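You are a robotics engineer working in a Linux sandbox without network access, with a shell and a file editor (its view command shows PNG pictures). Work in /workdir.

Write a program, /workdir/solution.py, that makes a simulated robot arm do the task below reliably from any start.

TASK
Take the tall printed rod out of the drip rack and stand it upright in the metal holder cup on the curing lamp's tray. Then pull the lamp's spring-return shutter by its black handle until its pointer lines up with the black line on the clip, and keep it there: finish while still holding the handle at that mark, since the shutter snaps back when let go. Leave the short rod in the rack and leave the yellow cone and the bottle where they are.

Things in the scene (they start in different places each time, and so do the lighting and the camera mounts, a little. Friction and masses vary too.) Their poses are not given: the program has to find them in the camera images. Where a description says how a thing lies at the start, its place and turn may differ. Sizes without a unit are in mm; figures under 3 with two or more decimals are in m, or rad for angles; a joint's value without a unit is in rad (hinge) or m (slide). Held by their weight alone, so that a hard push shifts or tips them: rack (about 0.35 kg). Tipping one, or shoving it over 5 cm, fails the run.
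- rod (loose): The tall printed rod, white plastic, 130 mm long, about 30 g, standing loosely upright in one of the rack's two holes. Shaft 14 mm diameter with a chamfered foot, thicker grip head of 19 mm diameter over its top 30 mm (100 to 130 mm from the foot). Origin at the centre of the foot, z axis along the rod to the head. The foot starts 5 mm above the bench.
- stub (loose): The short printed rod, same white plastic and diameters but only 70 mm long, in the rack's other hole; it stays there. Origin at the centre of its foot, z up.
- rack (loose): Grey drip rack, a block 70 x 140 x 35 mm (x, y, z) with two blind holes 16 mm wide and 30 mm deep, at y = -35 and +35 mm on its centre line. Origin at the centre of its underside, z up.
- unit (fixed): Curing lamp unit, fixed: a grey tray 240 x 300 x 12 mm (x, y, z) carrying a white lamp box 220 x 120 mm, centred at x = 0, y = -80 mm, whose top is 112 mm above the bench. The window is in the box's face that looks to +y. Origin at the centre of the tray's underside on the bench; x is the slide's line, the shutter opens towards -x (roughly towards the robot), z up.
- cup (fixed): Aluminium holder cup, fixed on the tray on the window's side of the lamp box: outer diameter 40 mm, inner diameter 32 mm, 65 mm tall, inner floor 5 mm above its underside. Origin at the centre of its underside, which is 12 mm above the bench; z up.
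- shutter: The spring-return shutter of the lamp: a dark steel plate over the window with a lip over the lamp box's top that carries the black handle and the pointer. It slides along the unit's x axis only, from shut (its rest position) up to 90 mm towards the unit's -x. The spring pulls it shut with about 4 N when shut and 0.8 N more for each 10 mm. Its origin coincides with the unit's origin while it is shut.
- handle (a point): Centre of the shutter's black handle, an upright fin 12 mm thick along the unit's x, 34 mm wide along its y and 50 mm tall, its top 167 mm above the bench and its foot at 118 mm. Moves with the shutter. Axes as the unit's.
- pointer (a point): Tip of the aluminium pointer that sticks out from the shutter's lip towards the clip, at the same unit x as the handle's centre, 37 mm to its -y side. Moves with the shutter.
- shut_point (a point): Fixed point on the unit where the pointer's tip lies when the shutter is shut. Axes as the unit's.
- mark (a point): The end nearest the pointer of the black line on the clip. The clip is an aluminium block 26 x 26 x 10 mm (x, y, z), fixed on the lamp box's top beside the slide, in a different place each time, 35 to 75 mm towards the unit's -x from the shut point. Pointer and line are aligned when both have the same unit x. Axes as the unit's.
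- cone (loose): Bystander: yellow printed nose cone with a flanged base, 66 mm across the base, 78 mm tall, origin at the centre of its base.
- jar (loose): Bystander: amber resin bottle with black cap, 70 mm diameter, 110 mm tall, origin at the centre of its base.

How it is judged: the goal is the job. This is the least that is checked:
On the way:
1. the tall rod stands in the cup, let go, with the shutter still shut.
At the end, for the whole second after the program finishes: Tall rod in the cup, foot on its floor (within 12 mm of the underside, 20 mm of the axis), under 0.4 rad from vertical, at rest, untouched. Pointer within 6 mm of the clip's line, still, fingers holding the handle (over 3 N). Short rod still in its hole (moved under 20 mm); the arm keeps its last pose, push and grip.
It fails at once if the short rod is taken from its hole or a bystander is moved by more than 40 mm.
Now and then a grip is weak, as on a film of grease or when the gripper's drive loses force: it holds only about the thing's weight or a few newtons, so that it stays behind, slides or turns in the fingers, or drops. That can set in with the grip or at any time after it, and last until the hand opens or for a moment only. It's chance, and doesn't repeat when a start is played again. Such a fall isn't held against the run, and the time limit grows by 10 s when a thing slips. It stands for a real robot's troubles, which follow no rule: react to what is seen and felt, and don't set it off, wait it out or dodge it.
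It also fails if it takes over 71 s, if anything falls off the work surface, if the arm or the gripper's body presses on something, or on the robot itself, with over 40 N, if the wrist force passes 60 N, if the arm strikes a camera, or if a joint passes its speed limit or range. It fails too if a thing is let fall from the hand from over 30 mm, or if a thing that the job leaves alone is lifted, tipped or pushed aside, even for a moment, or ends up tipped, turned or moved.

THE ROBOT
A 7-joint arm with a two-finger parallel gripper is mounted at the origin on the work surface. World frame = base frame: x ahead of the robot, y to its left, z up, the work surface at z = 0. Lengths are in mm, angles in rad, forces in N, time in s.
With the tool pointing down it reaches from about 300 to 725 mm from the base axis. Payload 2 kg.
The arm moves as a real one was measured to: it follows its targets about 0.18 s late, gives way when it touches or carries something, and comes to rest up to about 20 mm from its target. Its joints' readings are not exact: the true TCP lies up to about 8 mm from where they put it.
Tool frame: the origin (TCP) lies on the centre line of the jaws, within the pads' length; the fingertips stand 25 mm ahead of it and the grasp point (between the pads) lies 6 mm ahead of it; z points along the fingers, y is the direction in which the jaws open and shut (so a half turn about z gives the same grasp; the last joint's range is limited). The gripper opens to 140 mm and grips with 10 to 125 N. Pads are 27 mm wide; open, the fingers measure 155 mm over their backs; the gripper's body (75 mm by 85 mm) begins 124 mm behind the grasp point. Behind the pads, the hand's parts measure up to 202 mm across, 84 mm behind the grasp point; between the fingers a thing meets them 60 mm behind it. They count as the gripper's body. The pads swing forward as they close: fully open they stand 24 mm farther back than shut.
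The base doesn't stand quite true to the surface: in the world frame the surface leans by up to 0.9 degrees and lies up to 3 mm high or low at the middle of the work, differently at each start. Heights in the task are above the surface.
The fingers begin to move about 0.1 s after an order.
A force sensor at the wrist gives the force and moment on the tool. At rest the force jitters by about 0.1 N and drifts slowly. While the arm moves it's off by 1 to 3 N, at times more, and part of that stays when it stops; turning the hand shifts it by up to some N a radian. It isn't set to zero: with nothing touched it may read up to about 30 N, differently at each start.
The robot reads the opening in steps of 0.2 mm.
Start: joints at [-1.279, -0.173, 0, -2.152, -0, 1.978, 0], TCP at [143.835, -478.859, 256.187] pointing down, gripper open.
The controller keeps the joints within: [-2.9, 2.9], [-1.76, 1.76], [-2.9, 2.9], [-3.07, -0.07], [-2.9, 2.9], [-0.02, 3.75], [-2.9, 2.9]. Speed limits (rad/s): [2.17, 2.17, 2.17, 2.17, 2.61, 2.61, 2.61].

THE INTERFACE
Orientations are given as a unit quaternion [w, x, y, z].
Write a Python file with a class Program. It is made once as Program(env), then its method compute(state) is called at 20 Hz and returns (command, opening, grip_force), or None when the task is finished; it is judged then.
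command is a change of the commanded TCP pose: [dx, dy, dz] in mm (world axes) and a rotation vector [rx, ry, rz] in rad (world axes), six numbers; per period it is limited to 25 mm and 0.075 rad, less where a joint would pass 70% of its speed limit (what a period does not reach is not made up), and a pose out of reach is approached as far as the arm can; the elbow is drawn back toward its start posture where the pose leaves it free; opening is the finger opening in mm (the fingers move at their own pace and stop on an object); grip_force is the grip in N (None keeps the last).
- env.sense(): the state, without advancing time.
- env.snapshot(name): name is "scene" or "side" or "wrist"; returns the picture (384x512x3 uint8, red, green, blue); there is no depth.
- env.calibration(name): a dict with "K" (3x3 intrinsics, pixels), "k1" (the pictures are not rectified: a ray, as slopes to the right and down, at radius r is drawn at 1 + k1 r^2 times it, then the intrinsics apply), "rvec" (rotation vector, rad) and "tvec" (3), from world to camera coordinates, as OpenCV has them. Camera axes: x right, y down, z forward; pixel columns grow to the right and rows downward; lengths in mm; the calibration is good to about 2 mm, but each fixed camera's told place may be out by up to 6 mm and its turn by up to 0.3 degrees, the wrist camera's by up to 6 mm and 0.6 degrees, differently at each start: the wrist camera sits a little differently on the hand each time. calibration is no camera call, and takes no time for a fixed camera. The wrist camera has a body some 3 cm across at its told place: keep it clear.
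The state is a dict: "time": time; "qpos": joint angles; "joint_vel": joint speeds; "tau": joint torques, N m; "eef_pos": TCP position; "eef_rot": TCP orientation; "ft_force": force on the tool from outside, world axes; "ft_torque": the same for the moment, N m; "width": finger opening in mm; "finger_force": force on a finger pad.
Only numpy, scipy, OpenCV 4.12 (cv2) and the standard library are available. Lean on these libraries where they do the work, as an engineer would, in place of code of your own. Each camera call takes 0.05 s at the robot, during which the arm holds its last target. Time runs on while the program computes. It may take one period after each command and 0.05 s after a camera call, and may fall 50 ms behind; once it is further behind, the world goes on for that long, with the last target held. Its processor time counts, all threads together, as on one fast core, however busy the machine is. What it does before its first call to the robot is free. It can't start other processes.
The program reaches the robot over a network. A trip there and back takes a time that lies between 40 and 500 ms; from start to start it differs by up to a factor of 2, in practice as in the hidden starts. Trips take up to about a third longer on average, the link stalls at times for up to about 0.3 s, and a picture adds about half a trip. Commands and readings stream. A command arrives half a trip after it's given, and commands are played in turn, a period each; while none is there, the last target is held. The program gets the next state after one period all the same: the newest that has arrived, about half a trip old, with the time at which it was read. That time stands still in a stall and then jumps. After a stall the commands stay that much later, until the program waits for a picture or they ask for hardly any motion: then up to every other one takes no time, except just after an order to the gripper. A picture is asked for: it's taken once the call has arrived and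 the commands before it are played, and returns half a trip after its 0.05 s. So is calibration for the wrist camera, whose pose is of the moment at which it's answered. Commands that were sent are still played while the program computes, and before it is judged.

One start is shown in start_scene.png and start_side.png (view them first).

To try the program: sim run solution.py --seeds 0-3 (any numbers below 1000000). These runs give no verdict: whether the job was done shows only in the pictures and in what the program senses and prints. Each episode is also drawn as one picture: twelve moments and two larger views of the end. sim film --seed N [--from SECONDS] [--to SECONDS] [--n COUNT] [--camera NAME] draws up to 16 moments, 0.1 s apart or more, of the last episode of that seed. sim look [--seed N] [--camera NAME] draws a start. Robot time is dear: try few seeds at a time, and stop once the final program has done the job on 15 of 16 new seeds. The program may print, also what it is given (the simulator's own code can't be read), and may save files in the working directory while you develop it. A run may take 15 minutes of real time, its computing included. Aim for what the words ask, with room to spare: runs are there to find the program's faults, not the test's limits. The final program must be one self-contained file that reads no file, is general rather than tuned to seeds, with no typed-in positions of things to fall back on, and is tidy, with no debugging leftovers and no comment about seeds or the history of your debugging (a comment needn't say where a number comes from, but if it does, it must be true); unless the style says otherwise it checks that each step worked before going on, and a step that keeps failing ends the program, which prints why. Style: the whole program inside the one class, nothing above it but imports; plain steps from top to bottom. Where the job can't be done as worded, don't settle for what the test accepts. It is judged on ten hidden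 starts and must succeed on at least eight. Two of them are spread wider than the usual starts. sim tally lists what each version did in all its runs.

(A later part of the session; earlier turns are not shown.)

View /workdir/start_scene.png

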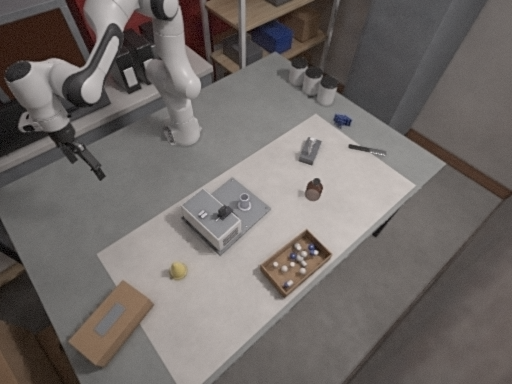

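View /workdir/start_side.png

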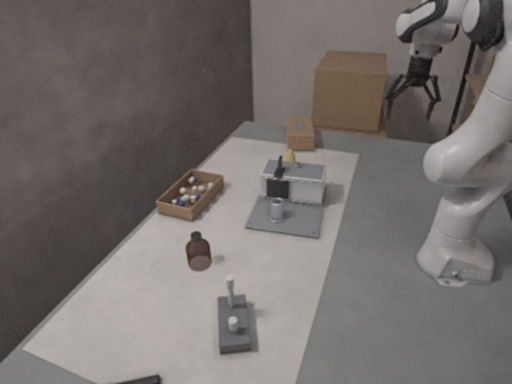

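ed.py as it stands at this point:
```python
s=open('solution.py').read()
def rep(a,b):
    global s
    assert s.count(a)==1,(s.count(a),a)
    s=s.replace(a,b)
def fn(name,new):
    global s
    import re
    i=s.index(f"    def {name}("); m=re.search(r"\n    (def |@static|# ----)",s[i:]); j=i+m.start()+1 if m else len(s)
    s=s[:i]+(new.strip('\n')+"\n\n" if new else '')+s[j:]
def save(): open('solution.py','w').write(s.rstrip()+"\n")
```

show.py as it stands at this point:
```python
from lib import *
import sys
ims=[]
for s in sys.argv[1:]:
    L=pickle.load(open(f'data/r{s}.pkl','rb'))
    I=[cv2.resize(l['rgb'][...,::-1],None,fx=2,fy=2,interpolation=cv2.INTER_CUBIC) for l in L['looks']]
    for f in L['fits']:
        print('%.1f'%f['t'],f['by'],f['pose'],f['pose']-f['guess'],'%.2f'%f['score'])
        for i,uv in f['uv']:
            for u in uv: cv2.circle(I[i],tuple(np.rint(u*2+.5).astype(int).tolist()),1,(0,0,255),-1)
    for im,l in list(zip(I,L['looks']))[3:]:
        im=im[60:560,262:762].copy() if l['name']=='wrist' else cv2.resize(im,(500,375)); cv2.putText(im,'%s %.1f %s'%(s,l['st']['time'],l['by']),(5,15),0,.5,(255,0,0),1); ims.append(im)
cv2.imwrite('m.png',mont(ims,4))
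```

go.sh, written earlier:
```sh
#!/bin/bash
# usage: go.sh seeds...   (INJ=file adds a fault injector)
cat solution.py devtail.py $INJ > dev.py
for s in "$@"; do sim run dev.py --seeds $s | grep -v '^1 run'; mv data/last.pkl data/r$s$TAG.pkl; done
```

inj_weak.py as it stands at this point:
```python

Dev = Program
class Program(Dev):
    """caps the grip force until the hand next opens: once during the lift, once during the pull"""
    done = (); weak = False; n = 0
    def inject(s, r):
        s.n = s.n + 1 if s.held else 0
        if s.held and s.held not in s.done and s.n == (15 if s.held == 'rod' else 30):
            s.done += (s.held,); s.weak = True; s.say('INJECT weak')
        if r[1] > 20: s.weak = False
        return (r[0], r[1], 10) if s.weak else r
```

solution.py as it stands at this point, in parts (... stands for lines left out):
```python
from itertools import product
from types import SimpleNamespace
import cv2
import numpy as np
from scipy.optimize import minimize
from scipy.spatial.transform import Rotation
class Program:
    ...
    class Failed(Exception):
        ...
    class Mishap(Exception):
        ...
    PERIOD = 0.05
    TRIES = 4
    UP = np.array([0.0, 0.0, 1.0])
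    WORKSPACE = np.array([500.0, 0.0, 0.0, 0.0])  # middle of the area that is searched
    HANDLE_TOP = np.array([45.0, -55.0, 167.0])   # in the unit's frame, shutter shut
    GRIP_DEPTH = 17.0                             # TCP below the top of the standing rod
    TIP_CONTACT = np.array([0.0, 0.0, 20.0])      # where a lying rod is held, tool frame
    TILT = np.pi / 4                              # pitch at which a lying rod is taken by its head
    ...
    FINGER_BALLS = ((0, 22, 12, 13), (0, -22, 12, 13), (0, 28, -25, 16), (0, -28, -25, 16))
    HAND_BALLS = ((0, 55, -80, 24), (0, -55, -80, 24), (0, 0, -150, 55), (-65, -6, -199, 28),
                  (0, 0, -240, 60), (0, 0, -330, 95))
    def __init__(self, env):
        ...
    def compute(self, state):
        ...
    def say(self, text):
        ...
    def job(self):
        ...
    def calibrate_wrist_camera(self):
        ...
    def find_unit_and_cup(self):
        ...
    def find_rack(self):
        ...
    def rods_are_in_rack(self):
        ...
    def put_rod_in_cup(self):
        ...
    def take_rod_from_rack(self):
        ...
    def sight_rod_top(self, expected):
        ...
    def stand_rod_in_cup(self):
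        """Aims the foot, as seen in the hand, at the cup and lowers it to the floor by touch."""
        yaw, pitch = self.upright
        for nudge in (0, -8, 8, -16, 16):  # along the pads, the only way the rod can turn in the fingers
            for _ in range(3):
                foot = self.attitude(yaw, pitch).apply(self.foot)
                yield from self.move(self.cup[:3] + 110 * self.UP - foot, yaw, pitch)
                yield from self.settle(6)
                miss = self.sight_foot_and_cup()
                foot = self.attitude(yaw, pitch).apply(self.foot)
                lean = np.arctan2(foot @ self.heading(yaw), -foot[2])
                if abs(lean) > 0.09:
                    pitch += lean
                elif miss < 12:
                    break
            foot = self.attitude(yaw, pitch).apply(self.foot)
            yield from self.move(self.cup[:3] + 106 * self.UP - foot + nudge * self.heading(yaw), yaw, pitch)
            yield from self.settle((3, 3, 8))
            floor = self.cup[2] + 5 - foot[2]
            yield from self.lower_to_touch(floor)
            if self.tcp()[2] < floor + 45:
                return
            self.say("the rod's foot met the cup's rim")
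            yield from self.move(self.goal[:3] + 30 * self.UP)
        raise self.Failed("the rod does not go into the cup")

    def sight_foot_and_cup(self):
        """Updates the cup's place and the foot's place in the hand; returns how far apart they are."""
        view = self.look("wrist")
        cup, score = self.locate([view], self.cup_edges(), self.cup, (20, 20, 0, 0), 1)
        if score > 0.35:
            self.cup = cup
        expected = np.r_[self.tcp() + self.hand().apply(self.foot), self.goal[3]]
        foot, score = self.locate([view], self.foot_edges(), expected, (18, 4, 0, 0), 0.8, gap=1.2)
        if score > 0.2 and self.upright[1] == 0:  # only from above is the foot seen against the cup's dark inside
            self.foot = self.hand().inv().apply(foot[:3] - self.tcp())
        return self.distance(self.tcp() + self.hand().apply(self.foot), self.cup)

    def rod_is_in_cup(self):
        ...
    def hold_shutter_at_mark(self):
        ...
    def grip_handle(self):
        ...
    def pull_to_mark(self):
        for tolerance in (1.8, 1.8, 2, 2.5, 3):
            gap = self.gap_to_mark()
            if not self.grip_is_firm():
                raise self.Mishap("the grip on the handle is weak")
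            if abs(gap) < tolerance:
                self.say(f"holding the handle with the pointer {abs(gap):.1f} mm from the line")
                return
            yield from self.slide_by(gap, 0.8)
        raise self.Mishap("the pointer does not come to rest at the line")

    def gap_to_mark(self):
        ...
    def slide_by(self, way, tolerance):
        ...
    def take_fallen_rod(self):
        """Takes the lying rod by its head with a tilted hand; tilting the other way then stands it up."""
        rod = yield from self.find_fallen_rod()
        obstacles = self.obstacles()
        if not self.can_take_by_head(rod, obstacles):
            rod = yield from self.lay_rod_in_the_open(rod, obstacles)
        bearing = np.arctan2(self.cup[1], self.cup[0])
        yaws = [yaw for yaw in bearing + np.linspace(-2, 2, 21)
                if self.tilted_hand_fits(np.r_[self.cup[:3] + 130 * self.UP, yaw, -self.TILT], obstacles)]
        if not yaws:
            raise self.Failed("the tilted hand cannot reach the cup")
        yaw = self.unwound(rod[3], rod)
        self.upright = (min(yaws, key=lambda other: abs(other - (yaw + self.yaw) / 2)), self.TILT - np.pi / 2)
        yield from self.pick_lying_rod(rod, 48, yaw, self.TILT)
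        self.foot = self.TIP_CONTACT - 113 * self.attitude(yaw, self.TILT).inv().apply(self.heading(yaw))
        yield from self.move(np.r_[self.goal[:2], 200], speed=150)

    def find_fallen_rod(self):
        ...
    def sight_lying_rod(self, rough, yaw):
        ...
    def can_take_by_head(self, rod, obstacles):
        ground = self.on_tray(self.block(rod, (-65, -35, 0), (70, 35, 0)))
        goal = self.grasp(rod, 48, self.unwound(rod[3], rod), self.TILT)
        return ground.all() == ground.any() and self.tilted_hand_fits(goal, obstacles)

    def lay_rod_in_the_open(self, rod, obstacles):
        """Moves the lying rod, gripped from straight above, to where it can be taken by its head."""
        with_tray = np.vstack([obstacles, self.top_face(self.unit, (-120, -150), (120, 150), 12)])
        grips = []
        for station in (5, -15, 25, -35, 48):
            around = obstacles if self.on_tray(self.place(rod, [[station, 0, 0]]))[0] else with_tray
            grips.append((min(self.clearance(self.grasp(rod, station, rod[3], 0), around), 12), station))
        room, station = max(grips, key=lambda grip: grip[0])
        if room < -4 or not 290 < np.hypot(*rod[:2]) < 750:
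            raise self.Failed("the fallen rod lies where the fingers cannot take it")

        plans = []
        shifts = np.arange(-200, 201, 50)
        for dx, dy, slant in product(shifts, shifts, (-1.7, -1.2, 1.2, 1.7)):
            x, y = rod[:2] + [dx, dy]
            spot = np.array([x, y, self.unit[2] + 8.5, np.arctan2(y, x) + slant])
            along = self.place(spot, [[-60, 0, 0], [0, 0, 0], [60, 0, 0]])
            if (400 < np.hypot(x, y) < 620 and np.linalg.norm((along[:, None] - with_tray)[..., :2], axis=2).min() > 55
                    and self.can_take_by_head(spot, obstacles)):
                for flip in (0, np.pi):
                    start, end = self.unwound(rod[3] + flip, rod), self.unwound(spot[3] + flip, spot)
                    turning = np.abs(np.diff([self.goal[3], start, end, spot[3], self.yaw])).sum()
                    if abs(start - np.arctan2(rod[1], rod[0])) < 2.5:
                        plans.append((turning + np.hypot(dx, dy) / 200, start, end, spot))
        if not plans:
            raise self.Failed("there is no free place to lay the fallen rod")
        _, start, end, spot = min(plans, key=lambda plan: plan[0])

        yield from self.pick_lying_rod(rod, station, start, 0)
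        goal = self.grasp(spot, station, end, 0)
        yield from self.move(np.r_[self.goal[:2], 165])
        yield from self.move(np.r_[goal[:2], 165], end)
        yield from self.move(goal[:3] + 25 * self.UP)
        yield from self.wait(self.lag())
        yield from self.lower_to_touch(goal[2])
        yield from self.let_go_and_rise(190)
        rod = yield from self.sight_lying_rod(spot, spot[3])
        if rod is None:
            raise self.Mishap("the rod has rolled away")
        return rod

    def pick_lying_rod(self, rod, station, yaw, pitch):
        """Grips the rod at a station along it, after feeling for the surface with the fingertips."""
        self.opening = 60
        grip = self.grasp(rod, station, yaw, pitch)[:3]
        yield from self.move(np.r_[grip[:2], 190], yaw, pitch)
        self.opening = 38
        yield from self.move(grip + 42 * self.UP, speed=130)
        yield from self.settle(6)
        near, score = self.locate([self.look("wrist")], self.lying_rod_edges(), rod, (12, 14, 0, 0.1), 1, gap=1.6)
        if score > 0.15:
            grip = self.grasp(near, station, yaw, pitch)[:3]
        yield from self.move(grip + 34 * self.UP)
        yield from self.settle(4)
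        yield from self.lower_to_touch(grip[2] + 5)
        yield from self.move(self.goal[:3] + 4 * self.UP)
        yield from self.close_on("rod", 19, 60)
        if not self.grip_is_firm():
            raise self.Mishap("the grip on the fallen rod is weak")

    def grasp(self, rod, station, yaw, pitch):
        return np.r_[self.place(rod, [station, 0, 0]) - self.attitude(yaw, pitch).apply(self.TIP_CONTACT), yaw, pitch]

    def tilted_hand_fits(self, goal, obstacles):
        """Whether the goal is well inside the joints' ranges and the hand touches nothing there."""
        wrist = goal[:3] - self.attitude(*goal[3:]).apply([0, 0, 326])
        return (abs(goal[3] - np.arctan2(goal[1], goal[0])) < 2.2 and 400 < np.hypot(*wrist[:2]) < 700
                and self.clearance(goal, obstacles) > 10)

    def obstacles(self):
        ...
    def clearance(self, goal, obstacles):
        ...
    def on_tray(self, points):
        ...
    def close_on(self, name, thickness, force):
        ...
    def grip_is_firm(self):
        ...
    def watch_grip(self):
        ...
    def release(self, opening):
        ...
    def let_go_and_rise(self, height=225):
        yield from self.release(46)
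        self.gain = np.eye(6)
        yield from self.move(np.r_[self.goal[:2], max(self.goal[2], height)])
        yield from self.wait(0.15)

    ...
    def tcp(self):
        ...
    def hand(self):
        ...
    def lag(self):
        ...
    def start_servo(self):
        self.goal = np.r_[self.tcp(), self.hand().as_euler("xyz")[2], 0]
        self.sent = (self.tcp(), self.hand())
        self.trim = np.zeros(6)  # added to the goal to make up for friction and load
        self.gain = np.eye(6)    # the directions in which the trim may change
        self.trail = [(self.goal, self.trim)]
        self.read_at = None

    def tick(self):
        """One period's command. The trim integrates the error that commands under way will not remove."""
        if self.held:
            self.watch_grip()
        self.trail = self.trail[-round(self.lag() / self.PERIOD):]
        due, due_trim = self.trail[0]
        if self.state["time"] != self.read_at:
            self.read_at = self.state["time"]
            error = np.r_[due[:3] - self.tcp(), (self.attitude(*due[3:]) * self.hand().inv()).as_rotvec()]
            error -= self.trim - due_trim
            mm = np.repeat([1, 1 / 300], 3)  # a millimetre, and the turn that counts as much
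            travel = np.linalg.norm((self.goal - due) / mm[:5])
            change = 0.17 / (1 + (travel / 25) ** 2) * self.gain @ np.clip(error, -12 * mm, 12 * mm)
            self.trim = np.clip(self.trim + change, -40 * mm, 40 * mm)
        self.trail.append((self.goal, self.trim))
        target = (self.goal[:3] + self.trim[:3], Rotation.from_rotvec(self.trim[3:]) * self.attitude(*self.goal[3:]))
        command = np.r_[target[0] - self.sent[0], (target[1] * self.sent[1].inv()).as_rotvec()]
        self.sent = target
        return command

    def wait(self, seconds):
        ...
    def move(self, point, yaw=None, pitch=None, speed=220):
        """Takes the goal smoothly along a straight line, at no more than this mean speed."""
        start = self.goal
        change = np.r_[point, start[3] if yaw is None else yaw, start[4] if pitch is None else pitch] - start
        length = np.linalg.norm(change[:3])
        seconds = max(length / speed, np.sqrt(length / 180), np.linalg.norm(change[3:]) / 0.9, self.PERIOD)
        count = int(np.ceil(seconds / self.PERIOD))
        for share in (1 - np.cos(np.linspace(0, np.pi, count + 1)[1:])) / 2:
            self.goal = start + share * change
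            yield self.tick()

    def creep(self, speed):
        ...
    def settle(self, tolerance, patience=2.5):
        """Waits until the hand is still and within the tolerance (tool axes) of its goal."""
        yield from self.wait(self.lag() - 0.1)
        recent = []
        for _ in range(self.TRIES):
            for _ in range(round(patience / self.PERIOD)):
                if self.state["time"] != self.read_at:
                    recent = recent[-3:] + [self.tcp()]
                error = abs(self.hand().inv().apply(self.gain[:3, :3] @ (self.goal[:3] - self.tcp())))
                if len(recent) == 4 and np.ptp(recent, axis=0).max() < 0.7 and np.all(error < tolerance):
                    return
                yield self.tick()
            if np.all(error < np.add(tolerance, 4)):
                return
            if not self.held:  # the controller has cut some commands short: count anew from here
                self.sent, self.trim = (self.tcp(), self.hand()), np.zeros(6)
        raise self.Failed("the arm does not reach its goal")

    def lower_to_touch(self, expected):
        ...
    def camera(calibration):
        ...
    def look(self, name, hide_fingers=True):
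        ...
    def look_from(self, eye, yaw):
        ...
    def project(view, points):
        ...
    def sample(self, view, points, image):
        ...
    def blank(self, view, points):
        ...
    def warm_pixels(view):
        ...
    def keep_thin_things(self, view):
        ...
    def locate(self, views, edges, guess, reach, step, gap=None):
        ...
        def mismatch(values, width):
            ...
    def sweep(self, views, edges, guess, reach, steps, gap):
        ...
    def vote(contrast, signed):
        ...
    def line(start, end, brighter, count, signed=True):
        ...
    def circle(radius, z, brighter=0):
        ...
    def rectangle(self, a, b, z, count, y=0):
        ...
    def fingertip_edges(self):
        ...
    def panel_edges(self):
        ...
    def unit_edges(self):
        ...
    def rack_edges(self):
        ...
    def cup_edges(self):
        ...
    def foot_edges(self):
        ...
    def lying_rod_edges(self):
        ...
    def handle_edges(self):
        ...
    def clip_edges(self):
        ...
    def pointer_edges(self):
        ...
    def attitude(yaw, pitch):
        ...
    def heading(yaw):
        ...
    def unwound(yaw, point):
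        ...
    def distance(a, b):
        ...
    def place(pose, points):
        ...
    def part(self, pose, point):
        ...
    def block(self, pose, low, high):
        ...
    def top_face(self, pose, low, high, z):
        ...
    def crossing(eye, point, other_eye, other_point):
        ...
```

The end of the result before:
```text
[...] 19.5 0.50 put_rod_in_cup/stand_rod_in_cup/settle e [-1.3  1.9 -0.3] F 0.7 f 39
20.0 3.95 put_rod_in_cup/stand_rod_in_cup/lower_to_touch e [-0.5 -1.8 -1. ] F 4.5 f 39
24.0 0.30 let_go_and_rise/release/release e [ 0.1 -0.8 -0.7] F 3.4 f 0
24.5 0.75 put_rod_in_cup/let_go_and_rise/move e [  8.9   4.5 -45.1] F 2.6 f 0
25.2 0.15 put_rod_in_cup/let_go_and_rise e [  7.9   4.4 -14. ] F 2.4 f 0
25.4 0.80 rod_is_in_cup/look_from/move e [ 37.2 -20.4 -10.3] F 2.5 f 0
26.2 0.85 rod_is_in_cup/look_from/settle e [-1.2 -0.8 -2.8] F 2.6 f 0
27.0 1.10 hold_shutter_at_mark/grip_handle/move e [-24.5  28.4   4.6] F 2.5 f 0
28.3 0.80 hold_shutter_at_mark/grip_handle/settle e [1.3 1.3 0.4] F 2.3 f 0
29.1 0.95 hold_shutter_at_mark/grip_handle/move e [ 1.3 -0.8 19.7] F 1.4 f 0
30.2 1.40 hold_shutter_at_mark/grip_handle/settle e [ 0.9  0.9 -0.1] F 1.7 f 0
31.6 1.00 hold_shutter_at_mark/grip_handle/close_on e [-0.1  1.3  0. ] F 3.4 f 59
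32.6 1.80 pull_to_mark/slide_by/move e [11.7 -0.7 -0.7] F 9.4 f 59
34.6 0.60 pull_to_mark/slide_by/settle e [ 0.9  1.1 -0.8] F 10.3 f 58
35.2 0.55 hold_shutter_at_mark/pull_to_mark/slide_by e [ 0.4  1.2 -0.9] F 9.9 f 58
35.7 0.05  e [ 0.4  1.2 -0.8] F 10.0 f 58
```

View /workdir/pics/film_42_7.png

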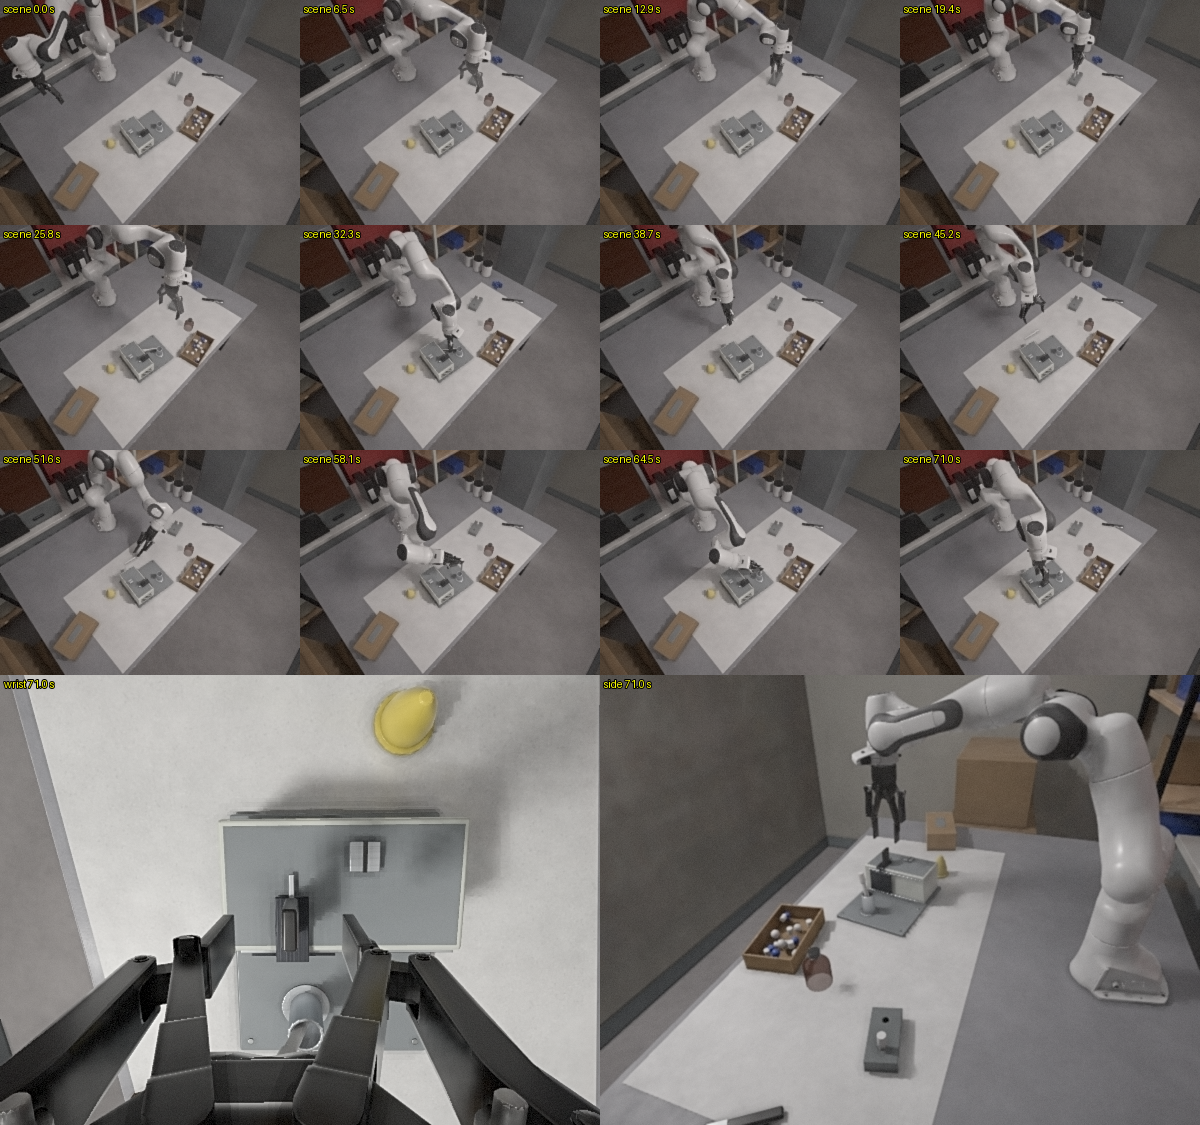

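```bash
cd /workdir; python3 - <<'E'
from ed import *
rep("(5, -15, 25, -35, 48)","(5, -15, 25, -35, 52, -55)")
rep('''        if not self.grip_is_firm():
            self.grip_force = 100
''','')
rep("yaw, -self.TILT], obstacles)]","yaw, -self.TILT], obstacles, 30)]")
rep("self.tilted_hand_fits(goal, obstacles)","self.tilted_hand_fits(goal, obstacles, 10)")
rep("def tilted_hand_fits(self, goal, obstacles):","def tilted_hand_fits(self, goal, obstacles, room):")
rep("and the hand touches nothing there.","and the hand has this much room there.")
rep("self.clearance(goal, obstacles) > 10)","self.clearance(goal, obstacles) > room)")
rep("yield from self.release(46)","yield from self.release(56 if self.goal[2] > 90 else 38)  # less where it was gripping on the bench")
rep('''        self.read_at = None
''','''        self.read_at = None
        self.recent = [self.tcp()]
''')
rep('''            error -= self.trim - due_trim
''','''            error -= self.trim - due_trim
            # Being behind while moving is only lateness, which varies with the link.
            self.recent = self.recent[-3:] + [self.tcp()]
            moved = self.recent[-1] - self.recent[0]
            error[:3] -= moved * (moved @ error[:3]) / (moved @ moved + 9)
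''')
rep('''        recent = []
''','')
rep('''                if self.state["time"] != self.read_at:
                    recent = recent[-3:] + [self.tcp()]
''','')
rep("if len(recent) == 4 and np.ptp(recent, axis=0).max() < 0.7 and","if np.ptp(self.recent[1:] + [self.tcp()], axis=0).max() < 0.7 and")
rep('''        seconds = max(length / speed, np.sqrt(length / 180), np.linalg.norm(change[3:]) / 0.9, self.PERIOD)
''','''        swing = np.arctan2(point[1], point[0]) - np.arctan2(start[1], start[0])
        turn = np.hypot(max(abs(change[3]), 0.85 * abs(change[3] - swing)), 1.2 * change[4])
        seconds = max(length / speed, np.sqrt(length / 180), turn / 0.9, self.PERIOD)
''')
rep('''        foot, score = self.locate([view], self.foot_edges(), expected, (18, 4, 0, 0), 0.8, gap=1.2)
        if score > 0.2 and self.upright[1] == 0:  # only from above is the foot seen against the cup's dark inside
            self.foot = self.hand().inv().apply(foot[:3] - self.tcp())
''','''        if self.upright[1] == 0:  # only from above is the foot seen against the cup's dark inside
            foot, score = self.locate([view], self.foot_edges(), expected, (18, 4, 0, 0), 0.8, gap=1.2)
            if score > 0.25:
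                self.foot = self.hand().inv().apply(foot[:3] - self.tcp())
''')
rep("elif miss < 12:","elif miss < 16:")
save()
E
cat > inj_weak.py <<'E'

Dev = Program
class Program(Dev):
    """reports a weak finger force until the hand next opens: once during the lift, once during the pull"""
    done = (); weak = False; n = 0
    def grip_is_firm(s): return super().grip_is_firm() and not s.weak
    def inject(s, r):
        s.n = s.n + 1 if s.held else 0
        if s.held and s.held not in s.done and s.n == (18 if s.held == 'rod' else 30):
            s.done += (s.held,); s.weak = True; s.say('INJECT weak')
        if r[1] > 20: s.weak = False
        return r
E
INJ=inj_weak.py TAG=w ./go.sh 14; echo 0.5 > frac.txt; INJ=inj_drop.py TAG=d ./go.sh 9;  echo 0.03 > frac.txt; INJ=inj_drop.py TAG=d ./go.sh 11; python3 show.py 11d | tail -n +13; cp m.png m2.png; python3 show.py 14w | tail -n +13;  python3 show.py 9d | tail -n +13
```

View /workdir/m.png

View /workdir/m2.png

```text
seed 14: ran (53.21 s, 0.53 s of it while the program computed)
  peaks (forces smoothed over 0.04 s; joint_speed as a share of its limit): {'wrist_N': 8.94, 'joint_speed': 0.41}
  printed:
    14.3 s: INJECT weak
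    14.4 s: the grip on the rod is weak
    30.6 s: the rod stands in the cup
    37.8 s: INJECT weak
    39.9 s: the grip on the handle is weak
    51.8 s: holding the handle with the pointer 0.7 mm from the line
seed 14 drawn, picture: /workdir/pics/film_43_14.png
seed 9: ran (74.23 s, 0.99 s of it while the program computed)
  peaks (forces smoothed over 0.04 s; joint_speed as a share of its limit): {'wrist_N': 8.43, 'joint_speed': 0.67}
  printed:
    18.0 s: INJECT drop
    18.6 s: the rod is not between the fingers
    63.6 s: the rod stands in the cup
    72.8 s: holding the handle with the pointer 0.2 mm from the line
seed 9 drawn, picture: /workdir/pics/film_44_9.png
seed 11: stopped at 71.00 s: out of time (71.0 s, 0.99 s of it while the program computed)
  peaks (forces smoothed over 0.04 s; joint_speed as a share of its limit): {'wrist_N': 7.22, 'joint_speed': 0.52}
  printed:
    17.1 s: INJECT drop
    17.6 s: the rod is not between the fingers
    68.0 s: the rod stands in the cup
seed 11 drawn, picture: /workdir/pics/film_45_11.png
11.8 sight_rod_top [475.82 235.34 129.71   0.  ] [-0.59  3.72  0.    0.  ] 0.65
20.9 rods_are_in_rack [443.58 288.54 105.    -2.57] [-16.11  27.47   0.     0.  ] 0.76
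20.9 rods_are_in_rack [460.62 200.33 105.    -2.57] [  0.93 -60.74   0.     0.  ] 0.17
20.9 rods_are_in_rack [444.76 287.56 123.01   0.  ] [ -0.64   0.72 -11.99   0.  ] 0.52
20.9 rods_are_in_rack [461.05 193.75  76.96   0.  ] [0.6  0.24 1.96 0.  ] 0.11
20.9 rods_are_in_rack [459.66 206.71 134.59   0.  ] [-1.13 -0.44 -0.41  0.  ] 0.11
20.9 rods_are_in_rack [442.25 289.6   85.52   0.  ] [ 0.49 -0.65 10.52  0.  ] 0.66
23.2 find_fallen_rod [522.    54.29  12.    -1.67] [  34.53 -111.77    0.     -3.  ] 0.59
25.8 sight_lying_rod [520.02  59.43  13.91  -1.68] [-1.98  5.14  0.   -0.01] 0.56
25.8 sight_lying_rod [520.32  59.51  13.91   1.5 ] [-1.69  5.22  0.    0.03] 0.40
30.8 pick_lying_rod [520.17  61.63  13.91  -1.67] [0.15 2.2  0.   0.01] 0.42
45.6 sight_lying_rod [423.81  52.87   7.91   1.32] [ 3.79 -6.56  0.   -0.02] 0.47
45.6 sight_lying_rod [423.77  54.08   7.91   4.48] [ 3.74 -5.35  0.   -0.01] 0.39
49.3 pick_lying_rod [428.17  51.54   7.91   1.31] [ 4.36 -1.33  0.   -0.01] 0.40
58.1 sight_foot_and_cup [645.2  -62.04  11.41  -0.25] [-6.2   4.82  0.    0.  ] 0.63
60.1 sight_foot_and_cup [646.35 -63.44  11.41  -0.25] [ 1.15 -1.4   0.    0.  ] 0.61
68.0 rod_is_in_cup [662.1  -50.11 144.41  -0.25] [15.75 13.33  0.    0.  ] 0.53
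11.5 sight_rod_top [409.52 257.64 125.85   0.  ] [-0.97 -4.58  0.    0.  ] 0.45
22.1 sight_foot_and_cup [626.58  15.55  14.99   0.17] [-0.58  2.97  0.    0.  ] 0.48
22.1 sight_foot_and_cup [626.29  14.45 125.59   1.74] [-2.31  2.66  0.    0.  ] 0.57
30.6 rod_is_in_cup [628.83  12.53 147.99   0.17] [ 2.25 -3.02  0.    0.  ] 0.56
32.7 grip_handle [632.19 -72.31   0.57   0.17] [-3.1   4.36 -2.42 -0.  ] 0.36
32.7 grip_handle [ 686.1  -118.61  167.57    0.17] [0.22 0.25 0.   0.  ] 0.53
36.3 gap_to_mark [ 646.79 -176.14  122.57    0.17] [6.06 3.06 0.   0.  ] 0.66
36.3 gap_to_mark [ 692.92 -151.95  121.57    0.17] [0. 0. 0. 0.] 0.54
39.9 gap_to_mark [ 647.68 -175.67  122.57    0.17] [6.94 3.52 0.   0.  ] 0.72
39.9 gap_to_mark [ 644.64 -159.96  121.57    0.17] [0.39 0.07 0.   0.  ] 0.56
45.3 grip_handle [632.6  -72.01   0.83   0.17] [ 0.41  0.29  0.26 -0.  ] 0.38
45.3 grip_handle [ 685.93 -118.26  167.83    0.17] [-0.33  0.35  0.    0.  ] 0.55
48.1 gap_to_mark [ 646.9  -176.16  122.83    0.17] [6.38 2.65 0.   0.  ] 0.67
48.1 gap_to_mark [ 693.31 -151.96  121.83    0.17] [0.34 0.06 0.   0.  ] 0.52
51.8 gap_to_mark [ 647.58 -175.75  122.83    0.17] [7.07 3.06 0.   0.  ] 0.73
51.8 gap_to_mark [ 644.18 -160.1   121.83    0.17] [0.18 0.03 0.   0.  ] 0.55
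12.0 sight_rod_top [468.5  420.55 132.76   0.  ] [-2.34  3.91  0.    0.  ] 0.46
21.1 find_fallen_rod [642.2  132.36  12.    -0.63] [161.27  22.9    0.    -2.35] 0.42
23.5 sight_lying_rod [640.85 136.87  11.39  -0.64] [-1.34  4.51  0.   -0.  ] 0.37
23.5 sight_lying_rod [641.48 138.17  11.39   2.44] [-0.72  5.81  0.   -0.06] 0.26
28.8 pick_lying_rod [639.35 139.77  11.39  -0.63] [-1.51  2.9   0.    0.  ] 0.47
40.9 sight_lying_rod [485.65 191.38  11.39  -0.84] [-5.2   4.51  0.   -0.01] 0.31
40.9 sight_lying_rod [486.96 191.63  11.39   2.25] [-3.89  4.76  0.   -0.06] 0.24
44.5 pick_lying_rod [503.29 191.28  11.39  -0.84] [17.64 -0.1   0.   -0.  ] 0.13
53.8 sight_foot_and_cup [471.96 -23.84  14.89   0.15] [-6.08  1.49  0.    0.  ] 0.59
55.9 sight_foot_and_cup [472.27 -22.64  14.89   0.15] [0.3 1.2 0.  0. ] 0.58
63.6 rod_is_in_cup [458.92   0.66 147.89   0.15] [-13.35  23.3    0.     0.  ] 0.59
65.9 grip_handle [ 516.47 -102.62    1.26    0.13] [-0.67  5.43 -1.63 -0.01] 0.34
65.9 grip_handle [ 569.53 -151.06  168.26    0.13] [1.1  0.04 0.   0.  ] 0.52
69.3 gap_to_mark [ 531.32 -206.04  123.26    0.13] [9.34 3.91 0.   0.  ] 0.74
69.3 gap_to_mark [ 574.97 -184.    122.26    0.13] [-0.88 -0.12  0.    0.  ] 0.44
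72.8 gap_to_mark [ 531.66 -205.98  123.26    0.13] [9.68 3.97 0.   0.  ] 0.74
72.8 gap_to_mark [ 529.73 -190.1   122.26    0.13] [-0.67 -0.09  0.    0.  ] 0.46
```

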